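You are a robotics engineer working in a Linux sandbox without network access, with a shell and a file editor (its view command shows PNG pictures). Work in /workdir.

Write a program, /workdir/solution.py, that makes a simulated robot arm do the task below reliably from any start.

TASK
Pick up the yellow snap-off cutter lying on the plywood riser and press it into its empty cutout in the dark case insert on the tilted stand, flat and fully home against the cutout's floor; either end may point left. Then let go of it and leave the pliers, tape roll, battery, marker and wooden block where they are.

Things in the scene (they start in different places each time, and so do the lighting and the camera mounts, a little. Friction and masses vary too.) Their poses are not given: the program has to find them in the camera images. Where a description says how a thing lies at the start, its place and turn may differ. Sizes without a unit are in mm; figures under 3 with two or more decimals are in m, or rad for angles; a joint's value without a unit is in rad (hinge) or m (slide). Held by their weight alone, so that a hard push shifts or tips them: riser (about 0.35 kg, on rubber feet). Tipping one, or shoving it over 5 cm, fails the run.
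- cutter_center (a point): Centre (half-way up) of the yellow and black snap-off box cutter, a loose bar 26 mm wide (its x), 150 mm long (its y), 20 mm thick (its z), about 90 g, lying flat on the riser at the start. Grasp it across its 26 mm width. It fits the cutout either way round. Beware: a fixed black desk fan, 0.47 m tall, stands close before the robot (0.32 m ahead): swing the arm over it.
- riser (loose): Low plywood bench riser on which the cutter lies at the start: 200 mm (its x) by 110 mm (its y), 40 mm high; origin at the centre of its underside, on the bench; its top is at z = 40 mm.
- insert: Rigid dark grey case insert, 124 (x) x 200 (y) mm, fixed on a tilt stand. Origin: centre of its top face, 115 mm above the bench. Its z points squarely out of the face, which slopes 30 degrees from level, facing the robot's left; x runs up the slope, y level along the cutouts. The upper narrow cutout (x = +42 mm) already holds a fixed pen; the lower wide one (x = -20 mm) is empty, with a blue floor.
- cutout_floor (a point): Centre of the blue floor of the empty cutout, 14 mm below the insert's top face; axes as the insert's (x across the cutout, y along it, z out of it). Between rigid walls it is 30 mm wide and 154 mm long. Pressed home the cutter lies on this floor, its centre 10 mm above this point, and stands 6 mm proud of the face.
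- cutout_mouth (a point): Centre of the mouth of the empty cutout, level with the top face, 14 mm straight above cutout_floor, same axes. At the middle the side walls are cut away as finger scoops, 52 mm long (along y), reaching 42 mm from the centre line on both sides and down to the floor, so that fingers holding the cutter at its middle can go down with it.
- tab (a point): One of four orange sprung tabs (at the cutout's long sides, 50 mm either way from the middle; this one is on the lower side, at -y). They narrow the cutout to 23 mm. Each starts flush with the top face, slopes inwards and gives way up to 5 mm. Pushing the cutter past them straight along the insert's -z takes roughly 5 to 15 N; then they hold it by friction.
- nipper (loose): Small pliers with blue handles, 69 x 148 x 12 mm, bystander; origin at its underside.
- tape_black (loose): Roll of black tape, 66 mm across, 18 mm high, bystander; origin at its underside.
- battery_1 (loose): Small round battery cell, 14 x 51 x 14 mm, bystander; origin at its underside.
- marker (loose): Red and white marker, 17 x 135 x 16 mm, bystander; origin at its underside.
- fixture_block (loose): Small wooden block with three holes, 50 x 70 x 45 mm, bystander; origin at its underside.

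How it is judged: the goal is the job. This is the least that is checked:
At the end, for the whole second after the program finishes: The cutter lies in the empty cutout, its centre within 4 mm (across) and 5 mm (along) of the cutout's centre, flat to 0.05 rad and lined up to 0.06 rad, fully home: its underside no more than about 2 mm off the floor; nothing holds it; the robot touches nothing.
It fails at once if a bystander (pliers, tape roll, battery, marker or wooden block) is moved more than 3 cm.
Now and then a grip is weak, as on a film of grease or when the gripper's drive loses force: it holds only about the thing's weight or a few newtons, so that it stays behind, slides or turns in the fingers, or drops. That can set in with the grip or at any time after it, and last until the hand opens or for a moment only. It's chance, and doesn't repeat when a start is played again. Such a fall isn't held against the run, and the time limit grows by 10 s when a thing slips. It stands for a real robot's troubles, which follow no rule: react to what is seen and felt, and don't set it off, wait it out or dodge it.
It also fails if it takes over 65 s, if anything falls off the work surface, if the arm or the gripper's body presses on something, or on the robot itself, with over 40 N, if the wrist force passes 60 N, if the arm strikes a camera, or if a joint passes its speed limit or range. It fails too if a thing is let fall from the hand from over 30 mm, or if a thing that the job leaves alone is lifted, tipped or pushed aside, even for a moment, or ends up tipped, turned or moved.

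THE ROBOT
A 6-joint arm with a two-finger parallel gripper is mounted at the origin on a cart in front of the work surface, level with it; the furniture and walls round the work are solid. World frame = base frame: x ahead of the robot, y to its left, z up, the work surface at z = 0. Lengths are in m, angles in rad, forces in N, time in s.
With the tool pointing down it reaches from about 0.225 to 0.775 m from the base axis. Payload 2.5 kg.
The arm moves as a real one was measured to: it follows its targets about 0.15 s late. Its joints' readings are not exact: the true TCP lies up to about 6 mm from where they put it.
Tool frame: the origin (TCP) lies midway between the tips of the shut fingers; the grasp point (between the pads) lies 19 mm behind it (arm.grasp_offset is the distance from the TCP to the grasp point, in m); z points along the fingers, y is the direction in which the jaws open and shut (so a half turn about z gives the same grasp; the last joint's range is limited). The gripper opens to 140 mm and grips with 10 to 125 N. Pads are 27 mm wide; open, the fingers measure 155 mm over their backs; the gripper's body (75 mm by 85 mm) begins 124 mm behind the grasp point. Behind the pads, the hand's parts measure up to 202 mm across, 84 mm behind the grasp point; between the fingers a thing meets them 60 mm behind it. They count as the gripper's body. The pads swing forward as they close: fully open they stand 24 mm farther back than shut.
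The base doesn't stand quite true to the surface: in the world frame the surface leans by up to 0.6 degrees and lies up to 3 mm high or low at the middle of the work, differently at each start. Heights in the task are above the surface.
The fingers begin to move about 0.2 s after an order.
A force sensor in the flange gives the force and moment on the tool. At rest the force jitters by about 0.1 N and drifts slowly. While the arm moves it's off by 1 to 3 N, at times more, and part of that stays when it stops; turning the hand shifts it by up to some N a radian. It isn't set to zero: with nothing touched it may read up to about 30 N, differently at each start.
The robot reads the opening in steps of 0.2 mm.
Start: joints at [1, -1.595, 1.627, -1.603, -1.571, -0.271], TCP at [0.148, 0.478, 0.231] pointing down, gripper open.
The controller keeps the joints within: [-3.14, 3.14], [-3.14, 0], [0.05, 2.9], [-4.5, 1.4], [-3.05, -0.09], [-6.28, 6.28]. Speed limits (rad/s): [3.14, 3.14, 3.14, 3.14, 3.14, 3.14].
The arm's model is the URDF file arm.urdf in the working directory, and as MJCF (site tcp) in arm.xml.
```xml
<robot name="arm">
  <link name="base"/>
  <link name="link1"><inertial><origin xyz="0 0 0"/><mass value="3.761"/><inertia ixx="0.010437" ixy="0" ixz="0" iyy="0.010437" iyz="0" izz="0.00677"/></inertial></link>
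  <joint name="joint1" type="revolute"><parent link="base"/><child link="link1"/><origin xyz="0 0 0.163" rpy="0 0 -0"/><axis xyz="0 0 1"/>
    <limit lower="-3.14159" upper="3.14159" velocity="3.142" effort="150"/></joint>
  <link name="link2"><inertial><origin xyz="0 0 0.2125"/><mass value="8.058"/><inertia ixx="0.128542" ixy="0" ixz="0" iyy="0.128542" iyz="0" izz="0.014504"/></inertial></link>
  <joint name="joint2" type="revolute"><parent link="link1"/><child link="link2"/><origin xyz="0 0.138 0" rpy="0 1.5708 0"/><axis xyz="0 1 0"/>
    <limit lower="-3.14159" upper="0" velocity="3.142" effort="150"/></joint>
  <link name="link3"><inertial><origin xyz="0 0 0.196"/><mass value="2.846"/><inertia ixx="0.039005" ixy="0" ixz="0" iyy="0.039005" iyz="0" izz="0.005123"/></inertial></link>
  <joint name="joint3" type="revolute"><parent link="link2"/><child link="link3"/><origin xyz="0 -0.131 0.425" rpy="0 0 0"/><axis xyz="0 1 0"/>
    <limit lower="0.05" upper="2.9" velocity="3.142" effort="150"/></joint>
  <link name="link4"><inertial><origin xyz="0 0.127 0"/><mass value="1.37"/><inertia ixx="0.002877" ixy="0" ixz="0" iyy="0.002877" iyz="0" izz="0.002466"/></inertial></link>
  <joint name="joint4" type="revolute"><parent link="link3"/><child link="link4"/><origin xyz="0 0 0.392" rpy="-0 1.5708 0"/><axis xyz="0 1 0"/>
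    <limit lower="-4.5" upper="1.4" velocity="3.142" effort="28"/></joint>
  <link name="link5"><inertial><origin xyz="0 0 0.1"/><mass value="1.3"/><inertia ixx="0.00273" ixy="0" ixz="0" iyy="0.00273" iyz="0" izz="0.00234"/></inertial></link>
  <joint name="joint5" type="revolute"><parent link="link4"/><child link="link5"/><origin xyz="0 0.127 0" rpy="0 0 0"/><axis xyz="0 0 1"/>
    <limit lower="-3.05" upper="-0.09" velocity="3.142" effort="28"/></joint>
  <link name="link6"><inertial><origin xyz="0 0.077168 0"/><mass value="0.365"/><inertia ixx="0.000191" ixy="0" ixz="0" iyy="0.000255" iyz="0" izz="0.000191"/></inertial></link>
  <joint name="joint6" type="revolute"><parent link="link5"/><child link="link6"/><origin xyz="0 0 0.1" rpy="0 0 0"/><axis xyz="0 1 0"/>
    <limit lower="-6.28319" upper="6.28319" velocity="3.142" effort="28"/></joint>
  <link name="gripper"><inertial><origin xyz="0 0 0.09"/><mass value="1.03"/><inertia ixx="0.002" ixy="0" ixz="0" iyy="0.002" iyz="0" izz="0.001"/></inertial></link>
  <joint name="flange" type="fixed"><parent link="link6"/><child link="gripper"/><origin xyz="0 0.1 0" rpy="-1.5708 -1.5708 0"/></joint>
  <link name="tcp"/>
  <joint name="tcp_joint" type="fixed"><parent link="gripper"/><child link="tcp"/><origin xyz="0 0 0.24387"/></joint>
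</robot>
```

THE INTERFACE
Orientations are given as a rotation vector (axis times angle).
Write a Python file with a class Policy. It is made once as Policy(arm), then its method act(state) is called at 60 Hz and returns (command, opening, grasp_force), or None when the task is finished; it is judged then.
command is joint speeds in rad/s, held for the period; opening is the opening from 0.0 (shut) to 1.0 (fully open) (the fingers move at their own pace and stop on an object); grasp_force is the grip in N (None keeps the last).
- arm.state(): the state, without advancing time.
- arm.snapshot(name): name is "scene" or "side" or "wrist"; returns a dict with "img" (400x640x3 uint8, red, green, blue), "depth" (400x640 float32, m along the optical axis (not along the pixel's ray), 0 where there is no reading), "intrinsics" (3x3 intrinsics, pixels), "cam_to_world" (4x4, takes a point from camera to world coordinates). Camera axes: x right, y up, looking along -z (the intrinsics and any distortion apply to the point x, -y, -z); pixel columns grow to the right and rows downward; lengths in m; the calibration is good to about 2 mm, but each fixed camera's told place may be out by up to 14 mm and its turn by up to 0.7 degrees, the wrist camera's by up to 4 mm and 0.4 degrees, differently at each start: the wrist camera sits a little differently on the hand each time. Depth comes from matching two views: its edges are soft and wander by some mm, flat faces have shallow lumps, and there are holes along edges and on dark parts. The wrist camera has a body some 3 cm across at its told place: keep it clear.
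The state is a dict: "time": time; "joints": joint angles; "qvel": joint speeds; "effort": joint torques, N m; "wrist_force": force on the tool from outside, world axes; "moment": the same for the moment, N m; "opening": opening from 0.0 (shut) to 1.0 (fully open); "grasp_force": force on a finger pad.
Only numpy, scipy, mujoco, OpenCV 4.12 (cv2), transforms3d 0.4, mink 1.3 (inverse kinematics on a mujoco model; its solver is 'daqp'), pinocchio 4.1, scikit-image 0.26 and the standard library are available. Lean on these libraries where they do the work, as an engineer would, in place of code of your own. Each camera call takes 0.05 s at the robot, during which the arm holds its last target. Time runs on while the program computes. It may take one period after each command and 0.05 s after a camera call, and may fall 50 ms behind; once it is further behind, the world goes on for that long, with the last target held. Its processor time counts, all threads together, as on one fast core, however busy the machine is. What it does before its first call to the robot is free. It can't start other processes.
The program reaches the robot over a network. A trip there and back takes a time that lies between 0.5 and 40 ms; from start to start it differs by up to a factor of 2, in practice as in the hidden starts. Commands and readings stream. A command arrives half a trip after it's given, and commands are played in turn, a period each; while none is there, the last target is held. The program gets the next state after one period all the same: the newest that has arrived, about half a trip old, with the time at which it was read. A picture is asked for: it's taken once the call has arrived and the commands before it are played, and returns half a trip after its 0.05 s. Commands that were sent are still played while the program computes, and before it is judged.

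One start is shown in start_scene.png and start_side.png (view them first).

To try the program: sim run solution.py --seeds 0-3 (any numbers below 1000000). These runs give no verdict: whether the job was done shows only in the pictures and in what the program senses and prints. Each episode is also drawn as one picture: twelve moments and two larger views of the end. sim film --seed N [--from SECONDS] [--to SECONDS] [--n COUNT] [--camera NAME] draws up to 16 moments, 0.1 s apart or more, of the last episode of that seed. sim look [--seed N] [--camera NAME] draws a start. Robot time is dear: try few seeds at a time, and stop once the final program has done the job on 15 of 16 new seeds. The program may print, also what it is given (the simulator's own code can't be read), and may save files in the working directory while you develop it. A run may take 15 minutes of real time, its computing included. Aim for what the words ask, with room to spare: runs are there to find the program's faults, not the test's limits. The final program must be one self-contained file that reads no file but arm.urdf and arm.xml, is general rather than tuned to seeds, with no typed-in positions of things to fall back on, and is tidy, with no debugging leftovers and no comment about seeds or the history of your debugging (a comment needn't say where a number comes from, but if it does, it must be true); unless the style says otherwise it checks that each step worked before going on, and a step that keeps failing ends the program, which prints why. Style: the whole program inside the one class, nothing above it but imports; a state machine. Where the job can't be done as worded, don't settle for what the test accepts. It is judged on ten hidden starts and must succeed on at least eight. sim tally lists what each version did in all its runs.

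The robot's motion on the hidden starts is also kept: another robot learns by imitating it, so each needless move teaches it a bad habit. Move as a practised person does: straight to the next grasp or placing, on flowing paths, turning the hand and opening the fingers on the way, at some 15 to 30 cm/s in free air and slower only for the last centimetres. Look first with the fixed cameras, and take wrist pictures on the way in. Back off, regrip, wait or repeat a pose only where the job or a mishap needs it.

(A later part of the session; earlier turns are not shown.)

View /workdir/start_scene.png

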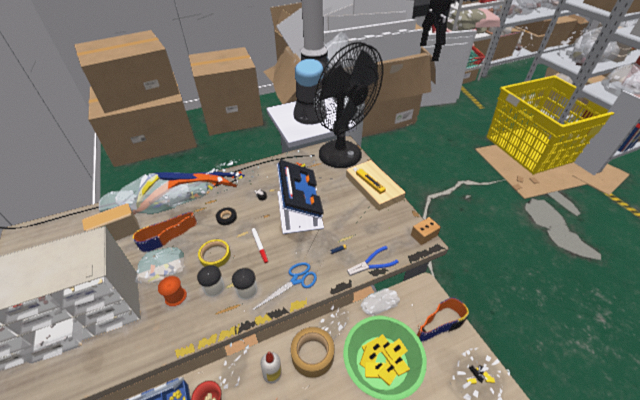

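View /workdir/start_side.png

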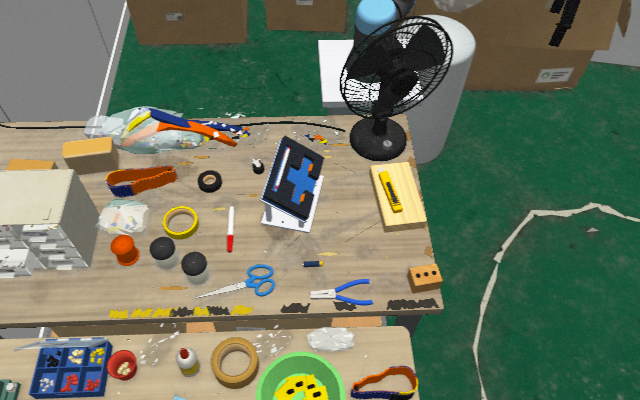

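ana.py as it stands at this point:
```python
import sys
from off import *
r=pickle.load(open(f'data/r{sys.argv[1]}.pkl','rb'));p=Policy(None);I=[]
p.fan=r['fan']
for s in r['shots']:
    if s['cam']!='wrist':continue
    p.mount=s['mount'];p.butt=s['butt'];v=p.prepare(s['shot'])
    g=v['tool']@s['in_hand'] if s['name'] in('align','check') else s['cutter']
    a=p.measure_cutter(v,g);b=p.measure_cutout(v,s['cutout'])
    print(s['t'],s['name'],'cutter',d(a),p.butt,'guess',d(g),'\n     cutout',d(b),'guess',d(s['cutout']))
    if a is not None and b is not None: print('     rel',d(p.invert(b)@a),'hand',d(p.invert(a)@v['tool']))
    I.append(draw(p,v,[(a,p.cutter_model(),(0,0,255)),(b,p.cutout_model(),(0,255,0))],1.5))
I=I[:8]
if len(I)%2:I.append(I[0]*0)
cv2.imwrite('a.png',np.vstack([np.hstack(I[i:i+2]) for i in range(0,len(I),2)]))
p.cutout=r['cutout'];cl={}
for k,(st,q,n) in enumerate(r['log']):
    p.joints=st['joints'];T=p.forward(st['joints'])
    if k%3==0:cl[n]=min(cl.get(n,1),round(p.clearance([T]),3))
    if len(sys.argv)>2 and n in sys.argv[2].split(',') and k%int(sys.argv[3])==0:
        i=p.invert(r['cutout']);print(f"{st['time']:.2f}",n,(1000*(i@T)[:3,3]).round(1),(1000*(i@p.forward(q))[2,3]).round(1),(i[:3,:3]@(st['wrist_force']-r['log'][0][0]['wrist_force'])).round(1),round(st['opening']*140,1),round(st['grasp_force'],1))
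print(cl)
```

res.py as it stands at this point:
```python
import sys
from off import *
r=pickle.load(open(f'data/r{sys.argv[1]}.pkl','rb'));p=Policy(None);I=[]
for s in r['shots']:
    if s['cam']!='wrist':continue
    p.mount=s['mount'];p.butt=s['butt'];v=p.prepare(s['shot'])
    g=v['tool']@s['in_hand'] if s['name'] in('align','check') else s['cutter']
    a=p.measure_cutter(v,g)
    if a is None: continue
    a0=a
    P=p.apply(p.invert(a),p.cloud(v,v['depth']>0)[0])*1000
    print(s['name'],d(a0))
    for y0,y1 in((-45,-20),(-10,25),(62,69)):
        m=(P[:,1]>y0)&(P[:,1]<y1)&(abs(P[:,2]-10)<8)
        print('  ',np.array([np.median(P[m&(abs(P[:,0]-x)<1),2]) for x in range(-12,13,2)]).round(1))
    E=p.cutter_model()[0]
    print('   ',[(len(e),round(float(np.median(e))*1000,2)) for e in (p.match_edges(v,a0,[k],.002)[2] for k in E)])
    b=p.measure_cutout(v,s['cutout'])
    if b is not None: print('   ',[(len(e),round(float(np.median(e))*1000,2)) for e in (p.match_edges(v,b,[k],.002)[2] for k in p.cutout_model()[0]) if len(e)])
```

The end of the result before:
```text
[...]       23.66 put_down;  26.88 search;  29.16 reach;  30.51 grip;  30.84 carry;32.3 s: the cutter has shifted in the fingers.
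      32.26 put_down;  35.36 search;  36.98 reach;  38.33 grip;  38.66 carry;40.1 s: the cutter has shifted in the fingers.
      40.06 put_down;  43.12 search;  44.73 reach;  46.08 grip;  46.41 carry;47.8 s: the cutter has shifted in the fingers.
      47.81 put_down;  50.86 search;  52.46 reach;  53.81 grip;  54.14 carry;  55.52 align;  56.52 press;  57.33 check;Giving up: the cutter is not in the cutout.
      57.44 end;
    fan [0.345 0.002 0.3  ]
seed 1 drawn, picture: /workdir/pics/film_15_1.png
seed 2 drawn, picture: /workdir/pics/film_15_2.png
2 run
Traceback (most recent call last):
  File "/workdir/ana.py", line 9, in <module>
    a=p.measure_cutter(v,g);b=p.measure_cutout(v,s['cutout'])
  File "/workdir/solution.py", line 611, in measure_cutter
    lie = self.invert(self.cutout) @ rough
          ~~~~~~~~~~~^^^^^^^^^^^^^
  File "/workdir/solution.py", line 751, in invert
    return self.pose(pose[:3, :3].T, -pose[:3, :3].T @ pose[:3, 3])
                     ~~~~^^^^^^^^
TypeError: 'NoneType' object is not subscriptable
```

```bash
cd /workdir; sed -i "s/p.mount=s\['mount'\];/p.mount=s['mount'];p.cutout=s['cutout'];/" ana.py res.py; python ana.py 08872 carry,press,check,regrip,grip 6; cp a.png b.png; python ana.py 03103 carry 12 | cut -c1-130; wc solution.py
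```

View /workdir/a.png

```text
2.8667 reach cutter [536.8   4.2  53.   22.7  -0.5  -1.2] 1 guess [540.7   5.4  53.8  21.7  -2.4   0. ] 
     cutout [ 603.1 -180.9  108.1    6.    -0.2   29.9] guess [ 601.3 -181.6  103.4    5.6   -0.8   31.8]
     rel [-193.   -46.5   47.4  104.7    8.   -29.7] hand [ -7.9   1.3 121.7  -1.   -3.9 -21.8]
5.9333 align cutter [ 592.9 -156.7  133.4    6.8   -1.    37.1] 1 guess [ 594.  -157.3  134.8    5.8   -0.9   31.4] 
     cutout [ 601.5 -180.3  107.4    5.7   -0.3   30. ] guess [ 597.4 -182.8  102.6    5.6   -0.8   31.8]
     rel [-8.  -6.3 34.7 91.3 -0.1  7.1] hand [  1.3   1.1   1.1  -0.9  -5.7 -20.4]
7.9667 check cutter [ 602.  -182.1  104.2    5.8   -0.2   36.6] 1 guess [ 601.7 -182.2  104.     5.7   -0.2   30. ] 
     cutout [ 601.4 -180.7  107.     5.6   -0.    30.3] guess [ 601.5 -180.3  107.4    5.7   -0.3   30. ]
     rel [-0.1  0.5 -3.2 90.2 -0.   6.3] hand [  1.2   0.8   1.   -0.9  -6.6 -20.5]
9.3167 check cutter [ 602.1 -181.4  103.8    6.3   -0.3   34.5] 1 guess [ 602.1 -182.6  103.9    5.7    0.1   30.3] 
     cutout [ 601.3 -180.7  107.     5.6   -0.1   30.3] guess [ 601.4 -180.7  107.     5.6   -0.    30.3]
     rel [-0.9  0.7 -3.1 90.7  0.2  4.2] hand [  1.2  -0.   -1.3  -0.7  -4.2 -20. ]
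10.75 check cutter [ 602.  -181.8  103.7    6.    -0.2   33.6] 1 guess [ 602.  -182.5  103.8    5.7   -0.    30.3] 
     cutout [ 601.2 -180.8  106.9    5.7   -0.1   30.3] guess [ 601.3 -180.7  107.     5.6   -0.1   30.3]
     rel [-0.6  0.7 -3.3 90.3  0.   3.3] hand [  1.4   0.1  -1.2  -0.4  -3.3 -19.9]
12.1167 check cutter [ 601.9 -181.7  103.4    6.1   -0.2   32.3] 1 guess [ 601.9 -182.8  103.7    5.8    0.    30.3] 
     cutout [ 601.2 -180.8  106.9    5.7   -0.1   30.3] guess [ 601.2 -180.8  106.9    5.7   -0.1   30.3]
     rel [-0.9  0.6 -3.5 90.4  0.1  2. ] hand [  1.5   0.   -1.1  -0.4  -2.  -19.9]
13.3083 inspect cutter [ 601.9 -181.6  104.     6.    -0.    32.3] 1 guess [ 601.9 -181.7  103.4    6.1   -0.2   32.3] 
     cutout [ 601.6 -180.3  107.2    5.8   -0.3   30.3] guess [ 601.2 -180.8  106.9    5.7   -0.1   30.3]
     rel [-0.5  0.2 -3.4 90.   0.3  2. ] hand [  3.8   0.5  67.4  -0.2  -2.  -20. ]
4.25 grip [-189.9  -45.7   51.7] 49.1 [ 0.6 -3.  -0.3] 51.9 0.0
4.35 grip [-191.   -45.7   49.8] 49.1 [-0.1 -3.5  0.7] 51.9 0.0
4.45 grip [-191.3  -45.7   49.3] 49.1 [ 0.3 -3.6  0. ] 42.1 0.0
4.55 carry [-191.3  -45.5   49.6] 49.6 [ 2.  -3.3  5.3] 22.6 58.3
4.65 carry [-191.1  -45.6   49.7] 54.2 [ 0.1 -2.9 -0.7] 22.6 58.0
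4.75 carry [-189.4  -45.8   52.3] 63.1 [-0.5 -2.2 -0.5] 22.6 58.0
4.85 carry [-184.3  -45.6   58.9] 73.7 [-0.  -2.1 -1. ] 22.6 58.0
4.95 carry [-174.4  -44.5   68.1] 82.4 [-0.1 -4.  -2.1] 22.6 58.0
5.05 carry [-159.3  -42.3   77.2] 86.6 [-0.6 -5.1 -0.3] 22.6 58.0
5.15 carry [-140.2  -38.8   83.3] 86.5 [ 0.4 -3.5  1.2] 22.6 58.0
5.25 carry [-120.   -34.7   85.4] 83.2 [-3.  -3.6  0.3] 22.6 58.0
5.35 carry [-99.9 -30.2  84. ] 77.6 [ 0.9 -4.4  1.3] 22.6 58.0
5.45 carry [-80.2 -25.4  79.8] 69.7 [-1.7 -3.4  2.1] 22.6 58.0
5.55 carry [-60.9 -20.4  73.1] 59.7 [-1.  -2.9  3.8] 22.6 58.0
5.65 carry [-42.1 -15.3  64.3] 49.0 [-3.6 -2.8  2.1] 22.6 58.0
5.75 carry [-25.8 -10.7  54.3] 38.4 [-4.9 -3.4  4.1] 22.6 58.0
5.85 carry [-13.4  -7.2  44. ] 30.0 [-2.6 -4.4  3.2] 22.6 58.0
6.90 press [1.3 0.9 9.1] 6.8 [-2.8 -4.1  3.7] 22.6 58.0
7.00 press [1.2 0.9 7.6] 5.2 [-2.2 -3.6  4.4] 22.6 58.0
7.10 press [1.3 1.  6.2] 3.6 [-2.4 -4.7  6.6] 22.6 58.3
7.20 press [1.3 1.  4.8] 2.0 [-2.6 -5.1  9.4] 22.6 58.6
7.30 press [1.3 1.1 3.2] 0.4 [-2.7 -4.9  8.2] 22.6 58.6
7.40 press [1.2 1.  1.7] -1.2 [-2.8 -4.8 14.8] 22.6 59.5
7.50 press [ 1.1  1.  -0.1] -2.3 [-3.  -4.8  7.2] 22.6 58.3
7.60 press [ 1.1  1.  -1.5] -2.9 [-3.2 -4.4  6.7] 22.6 58.3
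7.70 press [ 1.2  1.  -2.1] -3.5 [-3.  -6.  15.2] 22.6 58.9
7.80 press [ 1.2  1.  -2.3] -4.1 [-3.3 -7.9 23. ] 22.6 59.3
7.90 check [ 1.2  1.  -2.4] -4.4 [-3.9 -9.5 29.7] 22.6 59.8
8.05 regrip [ 1.2  1.  -2.5] -3.4 [ -4.1 -10.6  33.6] 22.6 60.1
8.15 regrip [ 1.1  1.  -2.2] -2.4 [-3.4 -8.8 21.4] 22.6 59.0
8.25 regrip [ 1.1  1.  -2.2] -2.4 [-1.8 -4.3  4.4] 28.4 0.0
8.35 regrip [ 1.2  1.1 -2.5] -3.4 [-1.3 -4.5  4.8] 41.9 0.0
8.45 grip [ 1.   0.9 -3.1] -4.4 [-2.1 -3.9  4.3] 42.1 0.0
8.55 grip [ 0.3  0.4 -3.9] -4.4 [-2.3 -4.7  4.9] 42.1 0.0
8.65 grip [ 0.1  0.3 -4.3] -4.4 [-2.1 -4.7  4.6] 42.1 0.0
8.75 press [ 0.3  0.4 -4.3] -4.5 [-2.  -4.7  7.4] 22.6 59.3
8.85 press [ 0.3  0.3 -4.3] -4.8 [-1.7 -3.5  7.4] 22.6 59.2
8.95 press [ 0.4  0.3 -4.3] -5.4 [-2.3 -3.1 10.5] 22.6 59.5
9.05 press [ 0.5  0.3 -4.5] -6.0 [-2.7 -3.9 16.7] 22.6 60.0
9.15 press [ 0.5  0.3 -4.6] -6.6 [-2.8 -5.3 23.8] 22.6 60.4
9.25 check [ 0.5  0.4 -4.7] -6.9 [-3.5 -7.  30.9] 22.6 60.9
9.40 regrip [ 0.6  0.4 -4.8] -6.0 [-3.9 -8.6 34.6] 22.6 61.1
9.50 regrip [ 0.5  0.4 -4.5] -4.8 [-3.6 -7.4 22.1] 22.6 60.1
9.60 regrip [ 0.6  0.4 -4.5] -4.8 [-2.5 -4.   4.7] 28.6 0.0
9.70 regrip [ 0.5  0.4 -4.8] -4.5 [-1.9 -4.3  5.1] 41.9 0.0
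9.80 grip [ 0.1  0.4 -4.6] -4.4 [-1.2 -5.3  5.1] 42.1 0.0
9.90 grip [-0.5  0.4 -4.5] -4.4 [-2.2 -5.1  4. ] 42.1 0.0
10.00 grip [-0.7  0.4 -4.4] -4.4 [-2.1 -4.9  3.6] 32.0 0.0
10.10 press [ 0.1  0.6 -4.3] -4.5 [ 2.5 -3.5  4.5] 22.6 60.1
10.20 press [ 0.2  0.5 -4.4] -4.6 [ 0.8 -2.1  5.2] 22.6 60.1
10.30 press [ 0.5  0.4 -4.4] -5.0 [-0.7 -1.1  5.4] 22.6 60.2
10.40 press [ 0.9  0.3 -4.5] -5.6 [-2.4 -1.2 10.1] 22.6 60.5
10.50 press [ 1.   0.3 -4.6] -6.2 [-3.2 -2.2 16.9] 22.6 61.0
10.60 press [ 1.   0.3 -4.7] -6.8 [-3.8 -3.6 23.7] 22.6 61.5
10.70 check [ 1.   0.4 -4.9] -7.0 [-4.2 -5.6 30.8] 22.6 62.0
10.85 regrip [ 1.   0.4 -4.9] -5.5 [-4.6 -6.5 33.3] 22.6 62.2
10.95 regrip [ 0.9  0.4 -4.6] -4.9 [-3.9 -5.7 18.4] 22.6 60.9
11.05 regrip [ 1.   0.4 -4.8] -4.9 [-2.5 -4.   4.3] 32.4 0.0
11.15 regrip [ 1.   0.4 -4.9] -4.7 [-2.3 -3.8  3.9] 42.1 0.0
11.25 grip [ 0.2  0.3 -4.8] -4.7 [-2.  -4.2  4. ] 42.1 0.0
11.35 grip [-0.3  0.3 -4.7] -4.7 [-2.1 -3.9  3.8] 42.1 0.0
11.45 grip [-0.1  0.4 -4.7] -4.7 [-0.1 -2.   6.3] 24.3 27.6
11.55 press [ 0.2  0.4 -4.6] -4.8 [ 0.8 -2.6  5.3] 22.4 59.9
11.65 press [ 0.5  0.3 -4.6] -5.2 [-0.2 -1.3  5. ] 22.4 59.9
11.75 press [ 0.8  0.2 -4.7] -5.8 [-2.1 -1.3  9.7] 22.4 60.4
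11.85 press [ 0.9  0.2 -4.8] -6.4 [-2.1 -2.9 16.2] 22.4 60.9
11.95 press [ 0.9  0.2 -4.9] -7.0 [-2.7 -4.5 23.2] 22.4 61.4
12.05 check [ 0.9  0.3 -5. ] -7.3 [-3.1 -6.2 30.4] 22.4 62.0
{'approach': 0.05, 'reach': 0.012, 'grip': 0.009, 'carry': 0.009, 'align': 0.021, 'press': 0.014, 'check': 0.014, 'regrip': 0.014, 'release': 0.014, 'inspect': 0.037, 'end': 0.039}
3.0 reach cutter [535.9   2.9  51.8  -1.3   0.6  -0.8] 1 guess [548.6  21.3  39.4  -1.7   1.3   0. ] 
     cutout None guess [ 519.5 -182.6   86.2  -13.7    0.1   30.2]
6.05 align cutter [ 550.  -187.7  132.   -12.8    0.1   39.7] -1 guess [ 512.  -176.7  131.2  -13.6    0.1   29.9] 
     cutout [ 508.7 -197.1  107.   -14.2    0.6   30. ] guess [ 506.8 -201.    98.6  -13.7    0.1   30.2]
     rel [-4.4 38.1 30.9 91.5  0.3  9.7] hand [ -2.2 -39.3   2.6  -0.7  -9.9 -20.3]
10.5667 search cutter [535.5   0.1  51.6  -1.8   0.5  -0.9] 1 guess [535.9   2.9  51.8  -1.3   0.6  -0.8] 
     cutout [ 509.8 -197.6  105.8  -13.7    0.4   29.6] guess [ 508.7 -197.1  107.   -14.2    0.6   30. ]
     rel [-199.   -22.4   51.   100.4    5.9  -29.9] hand [ -4.5   1.3 109.4   0.5  -9.8 -19.6]
10.8 reach cutter [535.5  -0.   51.5  -1.8   0.6  -1.1] 1 guess [540.    0.   53.6  -2.1  -0.1   0. ] 
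     cutout [ 509.8 -197.6  106.2  -13.7    0.6   30.1] guess [ 508.7 -197.1  107.   -14.2    0.6   30. ]
     rel [-198.6  -22.4   52.4  100.3    6.   -30.6] hand [ -4.2   2.6 111.1   0.2  -9.5 -20. ]
13.9167 align cutter [ 551.7 -184.   140.7  -13.5    0.1   38.6] -1 guess [ 513.7 -172.9  139.7  -14.1    0.6   29.6] 
     cutout [ 508.8 -197.1  107.1  -14.2    0.6   29.9] guess [ 508.7 -197.1  107.   -14.2    0.6   30. ]
     rel [-3.6 38.8 40.4 90.9 -0.1  8.7] hand [ -2.3 -39.4   2.1  -0.8  -9.  -19.7]
18.4167 search cutter [535.4  -2.8  51.3  -2.3   0.6  -1. ] 1 guess [535.5  -0.   51.5  -1.8   0.6  -1.1] 
     cutout [ 509.8 -197.6  106.1  -13.7    0.6   30.1] guess [ 508.8 -197.1  107.1  -14.2    0.6   29.9]
     rel [-196.3  -21.8   50.9   99.9    5.7  -30.6] hand [ -4.6   1.2 109.4   0.5 -10.1 -19.7]
18.65 reach cutter [535.5  -2.9  51.5  -2.3   0.6  -0.9] 1 guess [540.   -3.1  53.7  -2.4  -0.2   0. ] 
     cutout [ 509.7 -197.7  106.2  -13.7    0.6   30.3] guess [ 508.8 -197.1  107.1  -14.2    0.6   29.9]
     rel [-196.1  -21.7   51.6   99.9    5.7  -30.7] hand [ -3.8   2.3 111.    0.2  -9.8 -20. ]
21.7583 align cutter [ 512.1 -174.   140.9  -13.5    0.2   38.6] 1 guess [ 513.9 -172.4  140.1  -14.1    0.6   29.5] 
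     cutout [ 508.7 -197.2  107.1  -14.2    0.6   29.8] guess [ 508.8 -197.1  107.1  -14.2    0.6   29.9]
     rel [-3.5 -2.  41.  90.8  0.   8.8] hand [ -2.1   1.5   2.2  -0.7  -9.1 -19.8]
23.6583 check cutter [ 527.8 -202.7  105.1  -13.6    1.6   38.1] -1 guess [ 508.6 -198.3  104.4  -14.1    0.6   29.8] 
     cutout [ 508.3 -197.   106.5  -14.1    0.6   30. ] guess [ 508.7 -197.2  107.1  -14.2    0.6   29.8]
     rel [-0.1 20.3 -1.9 89.9  1.   8.1] hand [ -2.1 -18.3   1.9  -0.7  -8.3 -20.9]
28.5917 search cutter None -1 guess [ 527.8 -202.7  105.1  -13.6    1.6   38.1] 
     cutout [ 510.  -198.5  106.4  -13.7    0.7   30.1] guess [ 508.3 -197.   106.5  -14.1    0.6   30. ]
29.1583 reach cutter [535.6  -6.   51.2  -2.7   0.6  -1.3] 1 guess [540.2  -6.3  53.4  -3.    0.2   0. ] 
     cutout [ 510.  -198.   106.4  -13.8    0.6   29.9] guess [ 508.3 -197.   106.5  -14.1    0.6   30. ]
     rel [-194.3  -21.5   48.2   99.6    5.4  -30.7] hand [ -3.6   4.7 125.1  -0.3  -8.8 -20.1]
32.2583 align cutter [ 532.3 -179.1  140.5  -12.8    1.4   39.7] -1 guess [ 513.3 -172.8  139.2  -14.     0.6   29.6] 
     cutout [ 508.7 -197.2  107.   -14.2    0.6   30. ] guess [ 508.3 -197.   106.5  -14.1    0.6   30. ]
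     rel [-3.6 18.9 40.5 90.8  1.4  9.7] hand [ -2.1 -19.8   2.3  -0.7 -10.1 -21. ]
36.725 search cutter [535.3  -8.7  51.4  -3.2   0.5  -1.2] 1 guess [535.6  -6.   51.2  -2.7   0.6  -1.3] 
     cutout [ 509.6 -197.8  106.2  -13.8    0.6   29.9] guess [ 508.7 -197.2  107.   -14.2    0.6   30. ]
     rel [-191.7  -20.6   47.4   99.3    5.2  -30.7] hand [ -4.9   1.1 109.    0.4 -10.2 -19.6]
36.975 reach cutter [535.3  -8.9  51.4  -3.2   0.6  -0.9] 1 guess [540.   -9.   53.7  -3.4  -0.3   0. ] 
     cutout [ 509.5 -198.   106.3  -13.7    0.6   30. ] guess [ 508.7 -197.2  107.   -14.2    0.6   30. ]
     rel [-191.7  -20.4   47.6   99.1    5.2  -30.5] hand [ -3.7   2.5 111.    0.2 -10.  -20. ]
40.0583 align cutter [ 533.  -178.9  141.1  -13.1    1.    38.2] -1 guess [ 513.8 -172.5  139.8  -14.     0.5   29.5] 
     cutout [ 508.6 -197.2  107.   -14.1    0.6   30.1] guess [ 508.7 -197.2  107.   -14.2    0.6   30. ]
     rel [-3.5 19.5 41.2 90.7  0.8  8.1] hand [ -2.1 -20.    2.   -0.6  -8.7 -20.7]
44.4917 search cutter [535.3 -11.7  51.5  -3.7   0.8  -1. ] 1 guess [535.3  -8.9  51.4  -3.2   0.6  -0.9] 
     cutout [ 509.6 -197.8  106.3  -13.7    0.7   30. ] guess [ 508.6 -197.2  107.   -14.1    0.6   30.1]
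     rel [-189.2  -19.7   46.3   98.6    5.   -30.6] hand [ -4.6   1.4 109.1   0.5  -9.9 -19.9]
44.725 reach cutter [535.2 -11.8  51.4  -3.7   0.6  -1. ] 1 guess [539.6 -11.9  53.7  -3.9  -0.2   0. ] 
     cutout [ 509.4 -198.   106.3  -13.7    0.7   30.3] guess [ 508.6 -197.2  107.   -14.1    0.6   30.1]
     rel [-189.1  -19.7   47.    98.7    4.9  -30.8] hand [ -4.    2.2 110.9   0.3  -9.7 -20. ]
47.8083 align cutter [ 551.8 -184.4  140.5  -13.4    0.2   38.7] -1 guess [ 513.7 -173.2  139.4  -14.     0.6   29.6] 
     cutout [ 508.8 -197.2  107.2  -14.2    0.6   29.7] guess [ 508.6 -197.2  107.   -14.1    0.6   30.1]
     rel [-3.6 38.9 40.1 90.9  0.1  9. ] hand [ -2.2 -39.6   2.1  -0.7  -9.1 -19.8]
52.225 search cutter [535.1 -14.6  51.4  -4.2   0.6  -1.1] 1 guess [535.2 -11.8  51.4  -3.7   0.6  -1. ] 
     cutout [ 509.4 -197.9  106.3  -13.7    0.7   30. ] guess [ 508.8 -197.2  107.2  -14.2    0.6   29.7]
     rel [-186.9  -19.2   44.6   98.4    4.7  -30.7] hand [ -4.8   1.  109.2   0.5  -9.9 -19.6]
52.4583 reach cutter [535.1 -14.7  51.4  -4.2   0.7  -1.1] 1 guess [539.7 -15.   53.6  -4.3  -0.2   0. ] 
     cutout [ 509.4 -198.2  106.3  -13.8    0.5   29.8] guess [ 508.8 -197.2  107.2  -14.2    0.6   29.7]
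     rel [-187.1  -19.1   44.1   98.2    4.9  -30.5] hand [ -4.2   2.3 110.9   0.3  -9.6 -20. ]
55.525 align cutter [ 512.1 -174.3  140.8  -13.6    0.    38.8] 1 guess [ 513.9 -172.7  140.   -14.1    0.5   29.2] 
     cutout [ 508.7 -197.2  107.1  -14.3    0.5   29.9] guess [ 508.8 -197.2  107.2  -14.2    0.6   29.7]
     rel [-3.1 -2.1 40.7 90.8 -0.   8.9] hand [ -2.1   1.5   2.2  -0.7  -9.5 -19.7]
57.4417 check cutter [ 548.4 -208.   105.1  -13.8    0.5   38.5] -1 guess [ 508.6 -198.3  104.5  -14.2    0.5   29.8] 
     cutout [ 508.3 -196.9  106.6  -14.1    0.7   30.1] guess [ 508.7 -197.2  107.1  -14.3    0.5   29.9]
     rel [-0.1 41.6 -2.2 90.3  0.   8.4] hand [ -2.3 -39.5   2.   -1.1  -8.6 -20. ]
4.75 carry [-199.6  -22.4   55.4] 60.9 [ 0.4 -1.1 -2.3] 23.0 57.2
4.95 carry [-191.5  -22.2   65.7] 80.2 [-0.3 -1.5 -4. ] 23.0 57.3
5.15 carry [-164.4  -19.9   82.8] 90.0 [ 1.3 -2.1 -3.3] 23.0 57.3
5.35 carry [-124.2  -15.8   88.2] 84.5 [-0.  -2.4 -1.6] 23.0 57.3
5.55 carry [-83.7 -11.2  80.7] 69.9 [ 0.8 -3.1 -0.4] 23.0 57.3
5.75 carry [-44.6  -6.2  64.2] 48.2 [ 0.8 -1.3 -0.9] 23.0 57.3
5.95 carry [-14.2  -2.   42.9] 28.1 [ 0.2 -2.  -1.7] 23.0 57.3
12.50 carry [-197.5  -21.9   53.4] 53.4 [ 5.6 -1.6  5.1] 23.2 57.5
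12.70 carry [-195.7  -22.2   56.1] 67.1 [ 1.8 -1.3 -3.1] 23.0 57.2
12.90 carry [-181.   -21.2   72.4] 88.0 [-0.2 -2.4 -2.9] 23.0 57.2
13.10 carry [-146.9  -18.    89.3] 94.2 [-0.3 -0.6 -1.1] 23.0 57.2
13.30 carry [-106.   -13.7   91.9] 86.8 [-0.2 -3.2 -0.1] 23.0 57.2
13.50 carry [-66.3  -8.8  82.5] 70.1 [ 0.8 -1.4 -0.9] 23.0 57.2
13.70 carry [-29.4  -3.7  64.4] 48.5 [ 1.9 -2.1 -1.6] 23.0 57.2
13.90 carry [-6.1 -0.2 44.1] 33.9 [ 1.1 -1.4  0.1] 23.0 57.2
20.46 carry [-194.9  -21.3   52.2] 56.6 [ 0.8 -1.6 -1.9] 23.0 57.2
20.66 carry [-188.2  -21.3   61.3] 76.8 [-0.3 -1.3 -2.3] 23.0 57.2
20.86 carry [-163.6  -19.3   80.8] 92.1 [ 1.3 -1.4 -3.6] 23.0 57.2
21.06 carry [-124.1  -15.3   91.3] 90.6 [ 0.2 -1.9  0.3] 23.0 57.2
21.26 carry [-83.7 -10.7  87.3] 78.4 [-1.1 -3.7 -0.3] 23.0 57.2
21.46 carry [-44.9  -5.7  73.1] 58.1 [ 1.6 -2.2 -0.9] 23.0 57.2
21.66 carry [-14.1  -1.3  52.9] 38.1 [ 1.2 -3.   0.7] 23.0 57.2
30.86 carry [-192.7  -20.3   50.3] 50.2 [ 5.8 -2.5  5.6] 23.2 57.4
31.06 carry [-190.9  -20.7   53. ] 63.9 [ 0.  -1.  -3.1] 23.2 57.1
31.26 carry [-176.2  -19.8   69.2] 85.0 [-0.5 -0.2 -3.6] 23.2 57.1
31.46 carry [-142.4  -16.8   86.4] 91.3 [ 1.9 -0.7 -2.6] 23.2 57.1
31.66 carry [-102.   -12.8   89.1] 84.1 [ 2.4 -0.8  0.3] 23.2 57.1
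31.86 carry [-62.8  -8.2  79.8] 67.3 [-0.3 -1.4 -0.2] 23.2 57.1
32.06 carry [-26.9  -3.6  61.8] 46.3 [-1.8 -2.5 -0.4] 23.2 57.1
38.81 carry [-189.7  -20.1   49.5] 56.2 [-0.4 -1.1 -3.1] 23.0 57.2
39.01 carry [-180.6  -19.8   61.3] 77.5 [ 0.2 -2.  -3. ] 23.0 57.2
39.21 carry [-152.8  -17.5   80.8] 90.2 [ 0.7 -2.4 -1.7] 23.0 57.2
39.41 carry [-112.9  -13.6   88.8] 86.7 [-0.1 -2.5 -0.1] 23.0 57.2
39.61 carry [-73.2  -9.2  83. ] 72.9 [ 0.9 -3.  -0.9] 23.0 57.2
39.81 carry [-35.6  -4.3  67.4] 52.3 [ 0.7 -1.6  1.7] 23.0 57.2
40.01 carry [-9.  -0.6 47.4] 34.9 [ 1.5 -3.1 -0.3] 23.0 57.2
46.56 carry [-187.2  -19.5   48.1] 54.7 [-0.1 -1.9 -4.3] 23.0 57.2
46.76 carry [-178.2  -19.2   59.9] 76.1 [ 0.3 -2.8 -3.3] 23.0 57.2
46.96 carry [-150.5  -17.    79.4] 88.9 [ 1.8 -0.9 -2.6] 23.0 57.2
47.16 carry [-110.9  -13.2   87.5] 85.5 [-1.3 -3.2 -2.8] 23.0 57.2
47.36 carry [-71.4  -8.9  81.9] 71.8 [ 0.8 -2.4 -3.7] 23.0 57.2
47.56 carry [-34.2  -4.1  66.3] 51.4 [ 1.3 -2.5  0.3] 23.0 57.2
47.76 carry [-8.4 -0.5 46.6] 34.5 [ 1.8 -3.5 -0.7] 23.0 57.2
54.31 carry [-184.6  -18.9   47. ] 54.8 [ 1.  -1.5 -3.5] 23.0 57.1
54.51 carry [-174.2  -18.5   60.1] 76.6 [-0.4 -2.6 -4.1] 23.0 57.1
54.71 carry [-145.   -16.1   79.5] 88.1 [-0.2 -1.5 -1.3] 23.0 57.2
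54.91 carry [-105.3  -12.3   86.5] 83.8 [ 1.5 -3.1 -2.6] 23.0 57.2
55.11 carry [-66.1  -8.   80. ] 69.2 [ 2.1 -1.8 -1.3] 23.0 57.2
55.31 carry [-29.8  -3.4  63.9] 48.9 [ 1.4 -2.9  0. ] 23.0 57.2
55.51 carry [-6.2 -0.1 44.4] 34.1 [ 0.5 -1.7 -0.9] 23.0 57.2
{'approach': 0.062, 'reach': 0.019, 'grip': 0.016, 'carry': 0.016, 'put_down': 0.019, 'search': 0.017, 'align': 0.029, 'press': 0.
  772  4522 39608 solution.py
```

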